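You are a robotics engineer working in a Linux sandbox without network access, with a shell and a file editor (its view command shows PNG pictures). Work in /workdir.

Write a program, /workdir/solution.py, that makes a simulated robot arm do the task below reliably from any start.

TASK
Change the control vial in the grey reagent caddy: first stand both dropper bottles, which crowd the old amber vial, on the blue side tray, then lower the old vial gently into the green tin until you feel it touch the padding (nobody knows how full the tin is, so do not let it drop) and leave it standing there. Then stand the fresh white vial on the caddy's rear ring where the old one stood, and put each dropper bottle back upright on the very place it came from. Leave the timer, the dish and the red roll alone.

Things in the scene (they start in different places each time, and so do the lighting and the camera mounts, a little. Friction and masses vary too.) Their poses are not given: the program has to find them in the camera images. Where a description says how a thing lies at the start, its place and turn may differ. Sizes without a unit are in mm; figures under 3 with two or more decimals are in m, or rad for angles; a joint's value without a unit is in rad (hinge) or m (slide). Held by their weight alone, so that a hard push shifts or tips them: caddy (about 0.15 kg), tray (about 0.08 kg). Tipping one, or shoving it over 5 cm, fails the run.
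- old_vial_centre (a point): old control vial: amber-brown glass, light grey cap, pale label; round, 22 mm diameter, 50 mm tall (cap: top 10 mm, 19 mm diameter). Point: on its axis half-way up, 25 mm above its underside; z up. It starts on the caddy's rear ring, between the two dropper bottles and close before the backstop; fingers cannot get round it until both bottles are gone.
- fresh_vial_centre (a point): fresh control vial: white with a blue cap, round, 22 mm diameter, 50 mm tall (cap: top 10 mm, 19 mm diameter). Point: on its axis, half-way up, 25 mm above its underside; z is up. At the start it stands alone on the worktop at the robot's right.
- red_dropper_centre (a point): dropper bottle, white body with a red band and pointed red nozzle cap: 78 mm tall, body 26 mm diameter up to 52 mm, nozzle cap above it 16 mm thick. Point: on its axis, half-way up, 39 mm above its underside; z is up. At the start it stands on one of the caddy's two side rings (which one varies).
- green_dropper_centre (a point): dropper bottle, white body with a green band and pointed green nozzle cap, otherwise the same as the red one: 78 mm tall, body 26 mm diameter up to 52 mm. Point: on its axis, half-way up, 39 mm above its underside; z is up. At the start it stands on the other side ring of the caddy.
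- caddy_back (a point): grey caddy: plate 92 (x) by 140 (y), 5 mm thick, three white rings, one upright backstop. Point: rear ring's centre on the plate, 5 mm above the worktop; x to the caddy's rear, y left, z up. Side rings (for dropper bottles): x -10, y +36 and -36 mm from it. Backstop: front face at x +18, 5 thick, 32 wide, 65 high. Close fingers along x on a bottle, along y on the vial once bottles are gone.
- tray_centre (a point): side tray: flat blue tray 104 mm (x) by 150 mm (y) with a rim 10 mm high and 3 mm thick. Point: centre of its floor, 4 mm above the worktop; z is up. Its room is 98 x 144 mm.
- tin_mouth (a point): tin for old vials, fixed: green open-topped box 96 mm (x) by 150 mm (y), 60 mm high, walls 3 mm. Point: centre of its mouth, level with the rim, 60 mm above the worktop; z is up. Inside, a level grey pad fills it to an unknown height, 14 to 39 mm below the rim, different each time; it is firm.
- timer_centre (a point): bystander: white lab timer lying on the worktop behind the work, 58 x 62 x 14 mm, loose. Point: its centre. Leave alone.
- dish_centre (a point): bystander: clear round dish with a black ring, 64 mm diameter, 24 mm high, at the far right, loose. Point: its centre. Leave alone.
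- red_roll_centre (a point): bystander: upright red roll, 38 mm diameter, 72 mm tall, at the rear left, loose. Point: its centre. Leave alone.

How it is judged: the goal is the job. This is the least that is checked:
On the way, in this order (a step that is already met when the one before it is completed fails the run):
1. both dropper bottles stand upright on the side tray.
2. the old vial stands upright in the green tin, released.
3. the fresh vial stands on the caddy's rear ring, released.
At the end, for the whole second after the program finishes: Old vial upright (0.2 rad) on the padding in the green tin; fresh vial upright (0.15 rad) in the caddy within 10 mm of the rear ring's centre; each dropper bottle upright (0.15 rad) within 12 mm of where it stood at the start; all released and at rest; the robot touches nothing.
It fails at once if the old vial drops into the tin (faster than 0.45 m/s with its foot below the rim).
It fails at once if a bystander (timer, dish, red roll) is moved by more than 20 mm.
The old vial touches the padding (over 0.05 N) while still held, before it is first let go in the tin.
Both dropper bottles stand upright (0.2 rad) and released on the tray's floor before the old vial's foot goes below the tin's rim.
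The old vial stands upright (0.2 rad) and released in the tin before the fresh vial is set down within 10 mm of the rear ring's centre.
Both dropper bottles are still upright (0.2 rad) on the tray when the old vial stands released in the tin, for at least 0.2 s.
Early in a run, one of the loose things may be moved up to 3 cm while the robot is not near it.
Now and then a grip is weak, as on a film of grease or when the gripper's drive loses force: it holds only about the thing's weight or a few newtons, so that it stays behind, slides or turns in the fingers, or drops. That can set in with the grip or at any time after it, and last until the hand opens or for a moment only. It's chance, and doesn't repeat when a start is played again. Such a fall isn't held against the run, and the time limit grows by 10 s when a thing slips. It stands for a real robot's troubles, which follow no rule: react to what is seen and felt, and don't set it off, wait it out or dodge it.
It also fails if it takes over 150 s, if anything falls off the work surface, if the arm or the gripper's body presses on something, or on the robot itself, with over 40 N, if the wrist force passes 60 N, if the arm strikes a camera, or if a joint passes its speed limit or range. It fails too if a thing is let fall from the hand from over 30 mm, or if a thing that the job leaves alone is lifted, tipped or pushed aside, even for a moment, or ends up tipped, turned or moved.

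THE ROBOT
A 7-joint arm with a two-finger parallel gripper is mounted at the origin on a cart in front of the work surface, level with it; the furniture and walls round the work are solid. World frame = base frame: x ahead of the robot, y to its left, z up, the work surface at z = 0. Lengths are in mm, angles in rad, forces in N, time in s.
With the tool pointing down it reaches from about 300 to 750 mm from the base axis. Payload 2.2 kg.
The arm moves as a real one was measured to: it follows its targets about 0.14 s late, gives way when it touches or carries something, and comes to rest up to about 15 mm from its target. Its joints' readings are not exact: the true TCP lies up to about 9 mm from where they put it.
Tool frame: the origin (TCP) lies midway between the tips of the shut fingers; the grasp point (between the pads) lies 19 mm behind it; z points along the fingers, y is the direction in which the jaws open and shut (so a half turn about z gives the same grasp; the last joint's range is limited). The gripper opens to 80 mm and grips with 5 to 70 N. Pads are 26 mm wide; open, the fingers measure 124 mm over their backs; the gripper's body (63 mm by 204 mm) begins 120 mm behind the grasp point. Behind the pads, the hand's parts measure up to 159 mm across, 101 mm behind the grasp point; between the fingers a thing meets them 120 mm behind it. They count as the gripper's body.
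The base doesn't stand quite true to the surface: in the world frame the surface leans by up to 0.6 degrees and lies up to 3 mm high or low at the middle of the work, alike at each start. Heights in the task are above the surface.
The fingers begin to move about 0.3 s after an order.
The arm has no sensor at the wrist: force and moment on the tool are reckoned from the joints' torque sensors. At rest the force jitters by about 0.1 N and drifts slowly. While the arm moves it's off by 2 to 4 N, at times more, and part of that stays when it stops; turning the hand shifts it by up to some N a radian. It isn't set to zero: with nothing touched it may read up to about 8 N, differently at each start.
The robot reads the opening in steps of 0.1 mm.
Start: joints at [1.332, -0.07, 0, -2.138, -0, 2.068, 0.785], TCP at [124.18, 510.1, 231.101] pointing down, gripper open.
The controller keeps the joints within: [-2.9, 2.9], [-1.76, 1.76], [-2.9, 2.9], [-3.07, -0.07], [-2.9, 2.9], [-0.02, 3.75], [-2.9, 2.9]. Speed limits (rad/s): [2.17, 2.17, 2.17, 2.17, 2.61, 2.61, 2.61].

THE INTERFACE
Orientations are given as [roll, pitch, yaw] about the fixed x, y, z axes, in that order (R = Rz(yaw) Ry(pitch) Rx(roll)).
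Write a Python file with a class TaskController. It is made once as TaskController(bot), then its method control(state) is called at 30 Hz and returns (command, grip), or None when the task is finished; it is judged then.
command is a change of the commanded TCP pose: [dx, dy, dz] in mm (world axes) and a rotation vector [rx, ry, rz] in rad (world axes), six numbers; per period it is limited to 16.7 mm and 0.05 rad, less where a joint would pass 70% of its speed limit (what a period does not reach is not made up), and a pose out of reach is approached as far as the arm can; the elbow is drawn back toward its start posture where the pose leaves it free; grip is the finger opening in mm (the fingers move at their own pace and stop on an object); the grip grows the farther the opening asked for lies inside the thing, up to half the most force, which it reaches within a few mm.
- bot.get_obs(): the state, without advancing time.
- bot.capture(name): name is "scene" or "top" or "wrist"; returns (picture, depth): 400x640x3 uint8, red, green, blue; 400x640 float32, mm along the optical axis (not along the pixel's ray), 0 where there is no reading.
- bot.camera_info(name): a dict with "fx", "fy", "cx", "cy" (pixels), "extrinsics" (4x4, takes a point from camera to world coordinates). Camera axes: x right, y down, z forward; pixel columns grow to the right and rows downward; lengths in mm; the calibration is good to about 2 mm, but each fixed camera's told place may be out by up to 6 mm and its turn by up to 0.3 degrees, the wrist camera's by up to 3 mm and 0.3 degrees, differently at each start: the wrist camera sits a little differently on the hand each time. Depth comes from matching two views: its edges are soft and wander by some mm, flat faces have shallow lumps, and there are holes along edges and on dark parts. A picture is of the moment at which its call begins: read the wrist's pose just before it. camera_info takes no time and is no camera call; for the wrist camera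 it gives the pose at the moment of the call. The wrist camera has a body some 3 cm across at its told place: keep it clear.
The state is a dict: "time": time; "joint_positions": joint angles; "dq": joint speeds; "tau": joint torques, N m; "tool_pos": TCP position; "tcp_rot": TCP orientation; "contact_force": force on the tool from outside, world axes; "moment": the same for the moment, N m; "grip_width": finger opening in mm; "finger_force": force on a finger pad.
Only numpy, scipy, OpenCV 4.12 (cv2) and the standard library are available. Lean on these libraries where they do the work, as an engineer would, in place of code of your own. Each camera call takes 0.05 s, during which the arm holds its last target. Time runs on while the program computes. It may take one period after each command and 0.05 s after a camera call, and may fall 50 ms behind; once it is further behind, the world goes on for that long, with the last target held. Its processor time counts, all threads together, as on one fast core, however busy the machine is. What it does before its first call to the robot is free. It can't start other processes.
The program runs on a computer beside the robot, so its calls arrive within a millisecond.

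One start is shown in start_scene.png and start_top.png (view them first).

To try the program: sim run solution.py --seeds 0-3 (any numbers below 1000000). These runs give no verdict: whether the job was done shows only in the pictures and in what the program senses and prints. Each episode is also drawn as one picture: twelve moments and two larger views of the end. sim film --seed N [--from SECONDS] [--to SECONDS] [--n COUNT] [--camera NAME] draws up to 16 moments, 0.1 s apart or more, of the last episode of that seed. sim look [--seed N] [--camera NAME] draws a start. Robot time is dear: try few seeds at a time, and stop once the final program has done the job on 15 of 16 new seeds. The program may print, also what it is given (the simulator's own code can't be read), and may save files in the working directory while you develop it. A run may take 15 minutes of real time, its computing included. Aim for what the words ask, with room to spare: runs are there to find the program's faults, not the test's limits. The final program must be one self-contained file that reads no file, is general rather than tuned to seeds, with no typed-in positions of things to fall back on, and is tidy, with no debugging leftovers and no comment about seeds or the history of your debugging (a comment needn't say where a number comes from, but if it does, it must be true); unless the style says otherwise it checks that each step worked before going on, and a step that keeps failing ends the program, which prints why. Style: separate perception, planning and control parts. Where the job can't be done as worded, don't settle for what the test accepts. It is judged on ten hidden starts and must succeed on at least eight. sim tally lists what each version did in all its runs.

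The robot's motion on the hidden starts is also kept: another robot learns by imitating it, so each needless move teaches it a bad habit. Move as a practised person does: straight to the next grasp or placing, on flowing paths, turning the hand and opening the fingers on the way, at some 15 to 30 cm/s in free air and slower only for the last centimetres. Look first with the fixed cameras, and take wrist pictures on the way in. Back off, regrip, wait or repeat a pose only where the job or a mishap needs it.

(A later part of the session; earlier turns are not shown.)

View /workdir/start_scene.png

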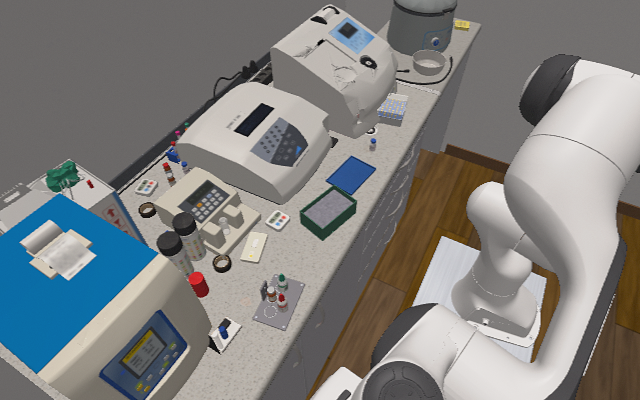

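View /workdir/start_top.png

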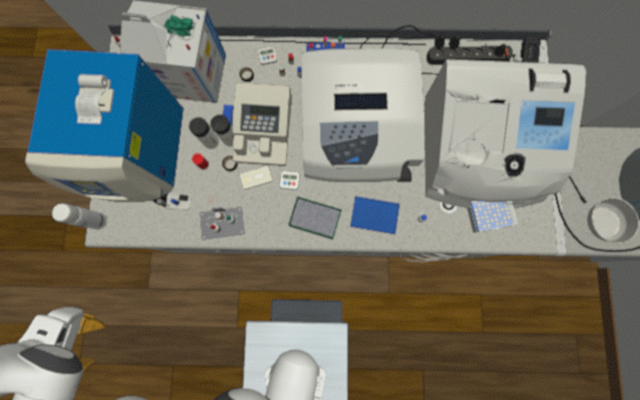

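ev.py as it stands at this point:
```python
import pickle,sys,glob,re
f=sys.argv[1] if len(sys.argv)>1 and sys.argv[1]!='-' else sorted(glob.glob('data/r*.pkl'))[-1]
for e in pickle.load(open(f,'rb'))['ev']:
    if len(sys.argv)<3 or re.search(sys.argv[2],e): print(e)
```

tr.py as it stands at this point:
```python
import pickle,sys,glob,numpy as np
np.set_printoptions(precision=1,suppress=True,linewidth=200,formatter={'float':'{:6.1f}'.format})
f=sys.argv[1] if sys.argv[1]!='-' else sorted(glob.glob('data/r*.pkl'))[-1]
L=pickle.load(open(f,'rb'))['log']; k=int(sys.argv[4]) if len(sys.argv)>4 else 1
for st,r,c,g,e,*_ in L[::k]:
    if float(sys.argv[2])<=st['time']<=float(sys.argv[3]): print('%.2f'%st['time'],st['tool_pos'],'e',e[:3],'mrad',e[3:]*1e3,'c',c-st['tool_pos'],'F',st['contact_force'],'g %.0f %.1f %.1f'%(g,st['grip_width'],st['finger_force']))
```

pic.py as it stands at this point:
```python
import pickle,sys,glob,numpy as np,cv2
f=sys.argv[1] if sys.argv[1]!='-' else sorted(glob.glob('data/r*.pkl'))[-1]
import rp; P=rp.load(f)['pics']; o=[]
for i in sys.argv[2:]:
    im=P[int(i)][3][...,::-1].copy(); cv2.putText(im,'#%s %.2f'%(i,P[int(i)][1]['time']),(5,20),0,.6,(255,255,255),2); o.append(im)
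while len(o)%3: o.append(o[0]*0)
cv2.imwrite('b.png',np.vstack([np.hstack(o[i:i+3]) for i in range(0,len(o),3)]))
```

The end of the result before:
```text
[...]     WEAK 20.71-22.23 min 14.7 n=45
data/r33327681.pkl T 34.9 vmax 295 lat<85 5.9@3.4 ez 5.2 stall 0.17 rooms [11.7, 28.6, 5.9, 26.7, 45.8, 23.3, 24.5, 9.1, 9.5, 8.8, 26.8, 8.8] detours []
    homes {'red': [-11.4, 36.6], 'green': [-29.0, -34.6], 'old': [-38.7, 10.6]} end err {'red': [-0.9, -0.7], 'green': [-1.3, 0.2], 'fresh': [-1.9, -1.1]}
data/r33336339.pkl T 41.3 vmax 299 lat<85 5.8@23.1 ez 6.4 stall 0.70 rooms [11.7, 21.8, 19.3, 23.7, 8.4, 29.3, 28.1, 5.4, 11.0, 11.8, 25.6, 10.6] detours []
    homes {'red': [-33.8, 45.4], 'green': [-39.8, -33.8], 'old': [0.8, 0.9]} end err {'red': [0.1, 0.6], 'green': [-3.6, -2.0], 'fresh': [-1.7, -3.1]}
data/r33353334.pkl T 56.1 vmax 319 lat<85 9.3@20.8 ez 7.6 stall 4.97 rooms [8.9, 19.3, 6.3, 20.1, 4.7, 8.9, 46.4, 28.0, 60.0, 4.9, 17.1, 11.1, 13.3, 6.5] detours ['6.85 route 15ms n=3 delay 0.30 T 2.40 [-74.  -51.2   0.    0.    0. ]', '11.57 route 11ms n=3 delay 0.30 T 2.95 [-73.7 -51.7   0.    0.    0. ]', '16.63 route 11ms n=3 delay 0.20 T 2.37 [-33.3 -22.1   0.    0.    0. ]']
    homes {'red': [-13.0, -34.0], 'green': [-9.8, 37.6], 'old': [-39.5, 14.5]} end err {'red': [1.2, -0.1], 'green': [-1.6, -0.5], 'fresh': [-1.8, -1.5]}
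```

```bash
cd /workdir && python3 ev.py data/r33353334.pkl | awk '$1>2 && $1<26'; python3 tr.py data/r33353334.pkl 8.4 11 2
```

View /workdir/pics/film_58_22.png

```text
3.08 refine_site #2 20ms (92, 140) [ 492.1 -198.2   -0.5] 0.096 5.0
3.08 find_standing #2 12ms red bottle [ 502.5 -231.5    5. ] ax 0.00 0.00 1.00 d=[ 5.3 -1.   0.5] loc=[-12.9 -34.2   5.5]
3.17 find_standing #2 6ms green bottle NONE
3.17 find_standing #2 8ms old vial [ 471.  -185.7    3.4] ax 0.00 0.00 1.00 d=[-41.1  10.6  -1.1] loc=[-39.8  14.5   3.9]
3.20 grasp 5ms [ 502.5 -231.5   25. ] yaw 1.54 pitch 0.00 room 9.0 (49)
3.40 refine_site #3 19ms (92, 140) [ 490.8 -199.1   -0.8] 0.095 5.0
3.40 find_standing #3 8ms red bottle [ 501.  -232.3    4.6] ax 0.00 0.00 1.00 d=[-0.1  0.1 -0.2] loc=[-13.  -34.    5.4]
3.48 find_standing #3 8ms green bottle [ 496.6 -161.7    4.3] ax 0.00 0.00 1.00 d=[ 8.3 -1.1  0.1] loc=[-10.6  36.7   5.1]
3.48 find_standing #3 7ms old vial [ 470.  -186.5    2.9] ax 0.00 0.00 1.00 d=[ 0.4  0.1 -0.2] loc=[-39.5  14.5   3.7]
3.52 grasp 7ms [ 501.  -232.3   24.6] yaw 1.54 pitch 0.00 room 8.9 (50)
3.52 descent 0ms delay 0.00 before arrival 0.40
4.98 find_in_hand #4 11ms red bottle [ 0.5  0.  17.6] ax 0.01 0.00 -1.00 | red bottle [ 0.4  0.  18.2] ax 0.00 0.00 -1.00
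4.98 open_spots 10ms 
4.98 placing 11ms [489.8 336.9  22.2] yaw 1.80 pitch -0.00 room 15.6 (19)
4.98 route 4ms n=1 delay 0.00 T 2.61 
5.53 find_in_hand #5 11ms red bottle [ 0.8  0.  17.7] ax -0.00 0.00 -1.00 | red bottle [ 0.5  0.  18.2] ax 0.00 0.00 -1.00
6.08 find_in_hand #6 11ms red bottle [ 0.5  0.  17.4] ax 0.00 0.00 -1.00 | red bottle [ 0.5  0.  18.2] ax 0.00 0.00 -1.00
6.77 find_in_hand #7 11ms red bottle [ 0.7  0.  17.6] ax 0.00 0.00 -1.00 | red bottle [ 0.5  0.  18.2] ax 0.00 0.00 -1.00
6.85 refine_site #7 19ms (104, 150) [496.  332.8   1.7] -0.270 4.0
6.85 open_spots 7ms 
6.85 placing 8ms [500.6 348.6  23.8] yaw 3.89 pitch -0.00 room 19.2 (19)
6.85 route 15ms n=3 delay 0.30 T 2.40 [-74.  -51.2   0.    0.    0. ]
9.02 find_in_hand #8 11ms red bottle [ 0.7  0.  17.5] ax -0.00 0.00 -1.00 | red bottle [ 0.5  0.  18.2] ax 0.00 0.00 -1.00
9.10 refine_site #8 12ms (104, 150) [496.4 332.7   2.4] -0.271 4.0
9.10 open_spots 7ms 
9.10 placing 12ms [501.1 348.4  24.5] yaw 3.89 pitch -0.00 room 19.3 (19)
9.10 descent 4ms delay 0.00 before arrival 0.45
9.63 stop_on_contact 0ms pos [500.5 349.   45.2] push 36.3
10.40 find_standing #9 3ms red bottle NONE
10.82 find_standing #10 3ms red bottle NONE
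11.20 refine_site #11 17ms (104, 150) [496.1 331.7   2.3] -0.271 4.0
11.20 find_anywhere #11 111ms red bottle [462.3 346.8  18.8] ax -0.27 -0.96 -0.01
11.48 find_anywhere #12 87ms red bottle [462.2 346.6  18.8] ax -0.26 -0.96 -0.01
11.57 grasp 30ms [455.9 323.5  18.4] yaw 1.30 pitch -0.79 room 5.5 (75)
11.57 route 11ms n=3 delay 0.30 T 2.95 [-73.7 -51.7   0.    0.    0. ]
14.20 refine_site #13 11ms (104, 150) [495.6 333.4   1.7] -0.274 4.0
14.20 find_anywhere #13 3ms None
14.28 grasp 30ms [455.3 325.3  17.9] yaw 1.30 pitch -0.79 room 5.5 (74)
14.48 refine_site #14 11ms (104, 150) [495.4 332.8   1.8] -0.270 4.0
14.48 find_anywhere #14 51ms red bottle [461.  347.7  18.5] ax -0.27 -0.96 -0.02
14.57 grasp 34ms [454.5 324.6  18. ] yaw 1.29 pitch -0.78 room 6.3 (75)
14.57 descent 4ms delay 0.00 before arrival 0.34
16.63 find_in_hand #15 16ms red bottle [18.5  0.  15.9] ax -0.72 0.00 -0.70 | red bottle [18.   0.  15.4] ax -0.72 0.00 -0.69
16.63 open_spots 7ms 
16.63 placing 7ms [488.3 301.1  29.7] yaw 2.60 pitch 0.80 room 22.5 (29)
16.63 route 11ms n=3 delay 0.20 T 2.37 [-33.3 -22.1   0.    0.    0. ]
18.85 find_in_hand #16 14ms red bottle [18.7  0.  15.8] ax -0.72 0.00 -0.70 | red bottle [18.4  0.  15.4] ax -0.72 0.00 -0.69
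18.93 refine_site #16 12ms (104, 150) [500.7 335.    2.3] -0.257 4.0
18.93 open_spots 7ms 
18.93 placing 7ms [494.3 303.5  30.4] yaw 2.86 pitch 0.80 room 20.1 (56)
18.93 descent 5ms delay 0.10 before arrival 0.59
20.10 stop_on_contact 0ms pos [495.4 302.4  30.1] push 3.1
20.87 find_standing #17 11ms red bottle [495.2 305.2   5.8] ax 0.00 0.00 1.00 d=[ 1.4  2.7 -0.2] loc=[ 32.4 501.5   6.6]
20.87 grasp 7ms [ 496.7 -158.7   24.3] yaw 1.54 pitch 0.00 room 4.8 (51)
20.87 route 0ms n=1 delay 0.00 T 2.21 
22.32 refine_site #18 15ms ((92, 140), None)
22.32 find_standing #18 3ms green bottle NONE
22.40 find_standing #18 1ms old vial NONE
22.43 grasp 6ms [ 496.7 -158.7   24.3] yaw 1.54 pitch 0.00 room 4.8 (51)
22.57 refine_site #19 15ms ((92, 140), None)
22.57 find_standing #19 7ms green bottle [ 497.4 -160.7    4.2] ax 0.00 0.00 1.00 d=[ 0.7  1.  -0.1] loc=[-9.8 37.6  5. ]
22.65 find_standing #19 1ms old vial NONE
22.68 grasp 7ms [ 497.5 -157.7   24.2] yaw 1.54 pitch 0.00 room 5.8 (50)
22.72 refine_site #20 15ms (92, 140) [ 491.1 -198.5   -0.5] 0.093 5.0
22.72 find_standing #20 10ms green bottle [ 497.  -161.2    4.4] ax 0.00 0.00 1.00 d=[-0.9 -1.1 -0.1] loc=[-10.7  36.6   4.9]
22.80 find_standing #20 1ms old vial NONE
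22.83 grasp 7ms [ 497.1 -158.2   24.4] yaw 1.53 pitch 0.00 room 4.7 (51)
22.83 descent 0ms delay 0.00 before arrival 0.34
24.33 find_in_hand #21 23ms green bottle [-3.6  0.  18.5] ax 0.00 0.00 -1.00 | green bottle [-4.2  0.  18.6] ax 0.01 0.00 -1.00
24.33 open_spots 7ms 
24.33 placing 4ms [464.4 295.6  24.8] yaw 0.49 pitch -0.00 room 9.8 (38)
24.33 route 4ms n=1 delay 0.00 T 2.23 
24.88 find_in_hand #22 16ms green bottle [-3.8  0.  18.3] ax 0.00 0.00 -1.00 | green bottle [-4.   0.  18.6] ax 0.01 0.00 -1.00
25.43 find_in_hand #23 11ms green bottle [-3.8  0.  18.4] ax 0.00 0.00 -1.00 | green bottle [-4.   0.  18.6] ax 0.01 0.00 -1.00
25.78 find_in_hand #24 15ms green bottle [-4.1  0.  18.4] ax 0.01 0.00 -1.00 | green bottle [-4.   0.  18.6] ax 0.01 0.00 -1.00
25.87 refine_site #24 15ms (104, 150) [502.  332.1   1.5] -0.262 4.0
25.90 find_standing #24 9ms red bottle [495.8 301.5   5.2] ax 0.00 0.00 1.00 d=[-0.5 -0.8  0.2] loc=[ 30.8 497.5   5.7]
25.90 open_spots 7ms 
25.90 placing 4ms [465.5 293.   24.1] yaw 0.49 pitch -0.00 room 8.7 (41)
8.42 [ 418.9  289.1  124.6] e [   2.7    2.8   -1.4] mrad [   5.3    6.6    0.5] c [   4.6    9.9   -0.8] F [   0.8   -2.0   -4.0] g 6 23.2 35.0
8.48 [ 419.0  289.5  123.8] e [   3.0    2.8   -0.6] mrad [   4.7    6.0    0.5] c [   6.1   11.0    0.5] F [   2.7   -1.5   -4.0] g 6 23.2 35.0
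8.55 [ 419.4  290.0  123.2] e [   2.9    2.7   -0.1] mrad [   4.5    5.2    0.6] c [   6.5   11.6    1.0] F [   2.4   -1.2   -2.4] g 6 23.2 35.0
8.62 [ 420.5  290.9  123.1] e [   2.2    2.2    0.1] mrad [   3.6    5.3    0.7] c [   5.5   11.0    0.9] F [   2.1   -1.8   -2.6] g 6 23.2 35.0
8.68 [ 421.8  292.1  123.1] e [   1.3    1.5    0.1] mrad [   2.5    5.5    0.7] c [   4.8   10.5    0.7] F [   2.0   -1.6   -2.4] g 6 23.2 35.0
8.75 [ 422.8  293.1  123.0] e [   0.7    0.9    0.2] mrad [   1.4    5.4    0.8] c [   9.0   13.4   -0.9] F [   1.9   -0.3   -2.7] g 6 23.2 35.0
8.82 [ 424.1  294.3  122.8] e [   0.3    0.4    0.3] mrad [   0.5    5.6    0.6] c [  17.2   18.6   -0.7] F [   2.9   -4.1   -3.0] g 6 23.2 35.0
8.88 [ 427.1  296.9  122.9] e [   0.1   -0.2    0.3] mrad [  -1.7    6.7    0.1] c [  26.7   23.6    0.2] F [   1.5   -0.9   -3.1] g 6 23.2 35.0
8.95 [ 432.5  301.6  123.7] e [   0.2   -0.8   -0.5] mrad [  -5.0    7.8   -0.3] c [  35.6   27.6   -0.0] F [   3.3   -0.7   -2.6] g 6 23.2 35.0
9.07 [ 448.5  314.3  126.8] e [   0.9   -1.8   -3.7] mrad [ -12.1    7.2    0.1] c [  42.3   27.5   -4.8] F [   1.8    0.3   -3.5] g 6 23.2 35.0
9.13 [ 460.1  322.9  128.4] e [   1.4   -1.8   -5.3] mrad [ -16.6    6.3   15.0] c [  40.0   24.4  -16.6] F [   2.9   -1.0   -1.8] g 6 23.2 35.0
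9.20 [ 472.4  330.9  127.7] e [   1.3   -1.2   -5.6] mrad [ -18.0    7.4   13.2] c [  32.6   20.5  -28.0] F [   4.3   -0.3   -1.0] g 6 23.2 35.0
9.27 [ 483.9  337.9  123.0] e [   0.7   -0.6   -4.4] mrad [ -18.3    8.7    6.5] c [  23.0   15.4  -37.1] F [   4.1   -0.2   -2.5] g 6 23.2 35.0
9.33 [ 491.8  342.7  113.3] e [   1.2    0.3   -1.8] mrad [ -15.0    5.1    1.9] c [  17.3   12.2  -41.2] F [   5.0    1.0   -1.1] g 6 23.2 35.0
9.40 [ 497.3  346.3   99.6] e [   0.9    0.2    1.1] mrad [ -12.5    2.3   -1.7] c [  10.9    7.3  -41.4] F [   5.4   -0.2   -1.3] g 6 23.2 35.0
9.47 [ 500.7  349.0   83.5] e [  -0.1   -0.9    3.7] mrad [ -11.6    1.4   -4.7] c [   5.0    2.5  -38.1] F [   5.0    1.0   -1.2] g 6 23.2 35.0
9.53 [ 501.2  349.8   66.4] e [  -0.2   -1.3    6.1] mrad [  -9.9   -1.7   -5.8] c [   7.3    2.7  -25.7] F [   4.6    0.9   -3.9] g 6 23.2 35.0
9.60 [ 500.5  349.5   50.8] e [   0.5   -1.1    7.5] mrad [  -7.3   -7.0   -6.2] c [   8.8    2.9  -12.3] F [   2.1   -0.6   -3.7] g 6 23.2 35.0
9.67 [ 501.5  349.0   45.1] e [  -0.4   -0.6   -0.3] mrad [  -4.4   -7.7   -6.7] c [   2.0    2.9    0.4] F [   3.8   -0.4    1.2] g 38 23.3 35.0
9.73 [ 503.1  349.8   45.8] e [  -2.1   -1.4   -1.1] mrad [  -4.9   -4.5   -6.8] c [  -0.8    0.8   -1.4] F [   2.7   -0.6   -1.5] g 38 23.3 35.0
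9.80 [ 503.6  350.3   46.3] e [  -2.6   -1.8   -1.6] mrad [  -5.0   -3.1   -7.3] c [  -0.7    0.3   -1.7] F [   3.2    0.4    0.8] g 38 23.3 35.0
9.87 [ 504.0  350.6   46.6] e [  -2.9   -2.1   -1.9] mrad [  -5.0   -2.1   -7.6] c [  -1.1   -0.0   -2.1] F [   3.2    0.6   -0.1] g 38 23.3 35.0
9.93 [ 504.0  350.6   46.6] e [  -2.9   -2.1   -1.9] mrad [  -4.5   -1.7   -7.9] c [  -0.9    0.1   -1.9] F [   3.4    0.6    0.9] g 38 23.3 35.0
10.00 [ 504.4  350.7   46.9] e [  -3.3   -2.3   -2.2] mrad [  -4.2   -0.7   -8.0] c [  -2.2   -0.2   -2.1] F [   4.3    0.7   -2.0] g 38 26.8 0.0
10.07 [ 504.1  350.2   46.4] e [  -3.1   -1.8   -1.6] mrad [  -2.6   -1.5   -8.1] c [   0.3    1.7   14.5] F [   4.2   -0.4   -2.4] g 38 32.5 0.0
10.13 [ 504.2  350.1   46.6] e [  -3.1   -1.7   -0.6] mrad [  -1.6   -1.3   -8.3] c [  -1.3    0.9   28.9] F [   3.9   -0.5   -3.9] g 38 36.7 0.0
10.20 [ 504.7  350.4   49.0] e [  -3.7   -2.0    0.9] mrad [  -0.6   -1.0   -8.7] c [  -4.9   -0.9   41.5] F [   3.4   -0.8   -4.7] g 38 37.7 0.0
10.27 [ 504.8  350.2   55.5] e [  -3.8   -1.8    2.1] mrad [   2.6   -2.5   -9.0] c [  -7.4   -1.1   48.1] F [   3.5    0.0   -5.2] g 38 37.9 0.0
10.33 [ 504.5  349.4   66.3] e [  -3.5   -1.0    2.1] mrad [   7.1   -4.9   -9.0] c [  -8.9   -0.1   46.1] F [   3.4   -0.5   -3.7] g 38 38.0 0.0
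10.45 [ 503.2  348.9   90.7] e [  -2.1   -0.4   -0.2] mrad [   9.7   -6.8   -5.8] c [  -7.8    0.4   26.1] F [   3.5   -0.2   -2.3] g 38 38.0 0.0
10.52 [ 502.3  349.0  103.2] e [  -1.2   -0.6   -1.7] mrad [   7.9   -4.5   -4.2] c [  -5.7    0.2   12.6] F [   3.4   -0.4   -3.0] g 38 38.0 0.0
10.58 [ 502.4  349.7  111.8] e [  -1.3   -1.2   -2.6] mrad [   4.5    0.1   -3.2] c [  -6.0   -1.4    2.5] F [   3.5   -0.6   -2.4] g 38 38.0 0.0
10.65 [ 503.2  350.2  115.9] e [  -2.2   -1.8   -2.8] mrad [   1.7    4.8   -2.6] c [  -8.6   -3.2   -3.5] F [   3.4    0.9   -2.4] g 38 38.0 0.0
10.72 [ 503.1  349.6  115.9] e [  -2.1   -1.2   -1.6] mrad [   2.5    4.9   -2.2] c [  -8.2   -1.9   -1.5] F [   5.2    1.3   -2.3] g 38 38.0 0.0
10.78 [ 501.7  348.0  114.0] e [  -0.6    0.4    0.3] mrad [   5.6    1.8   -1.7] c [  -5.1    1.6    2.4] F [   4.4   -0.8   -2.1] g 38 38.0 0.0
10.90 [ 500.7  347.0  112.7] e [   0.4    1.5    1.6] mrad [   8.0   -0.1   -1.4] c [  -4.3    2.8    4.0] F [   2.6   -1.1   -0.5] g 38 38.0 0.0
10.97 [ 500.4  347.2  112.7] e [   0.6    1.2    1.7] mrad [   7.6   -0.5   -1.0] c [  -3.6    2.5    4.5] F [   2.6   -0.5   -1.0] g 38 38.0 0.0
```

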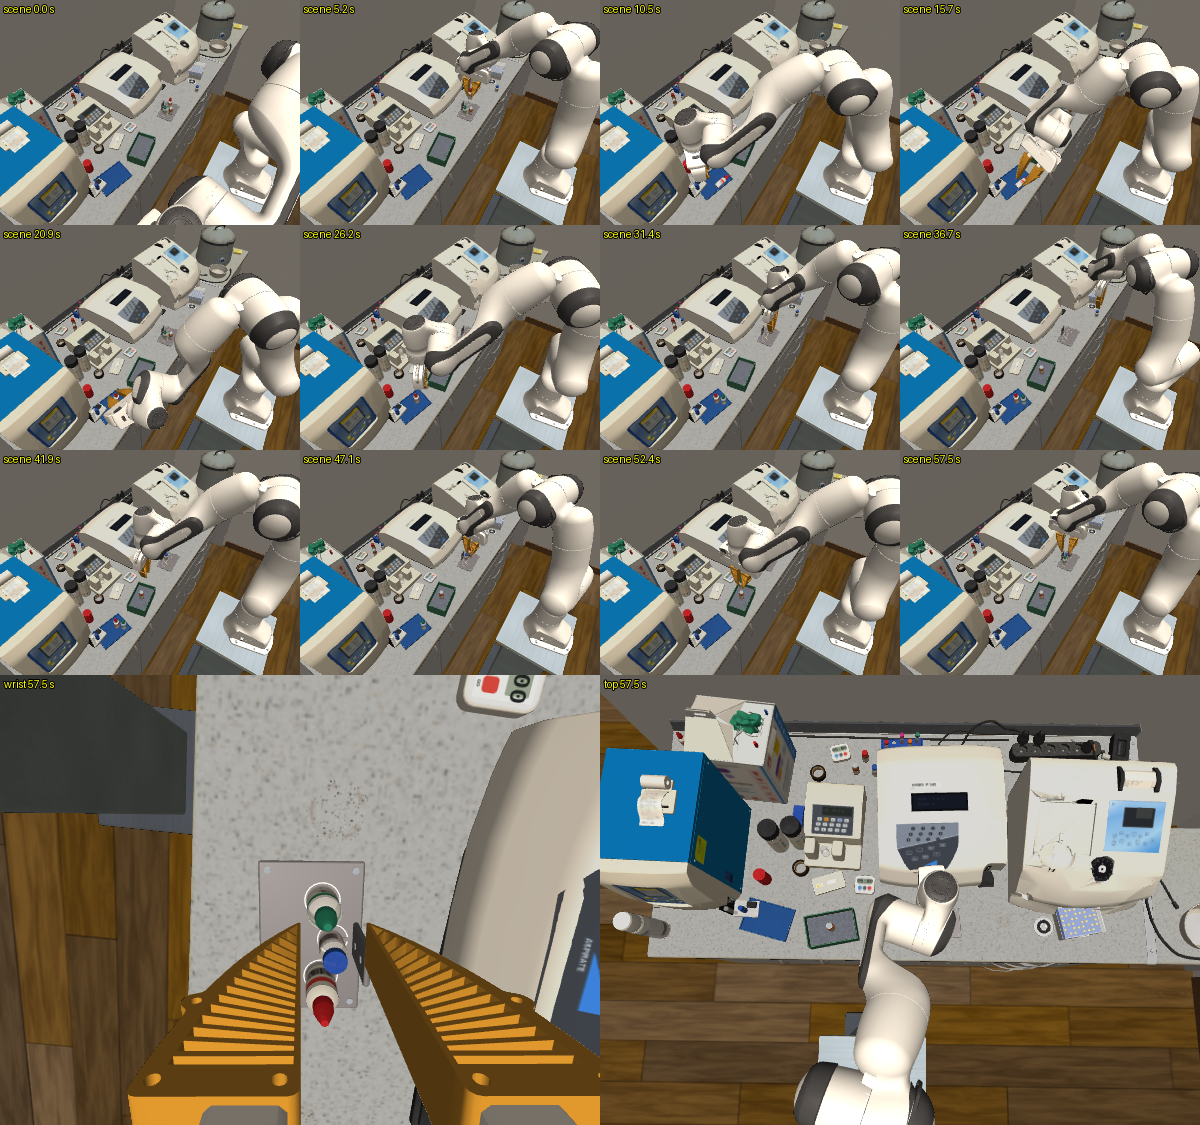

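```bash
cd /workdir && python3 pic.py data/r33353334.pkl 7 8 9 11 16 24; python3 - <<'E'
import cv2
a=cv2.imread('/workdir/b.png');print(a.shape)
E
```

View /workdir/b.png

```text
(800, 1920, 3)
```

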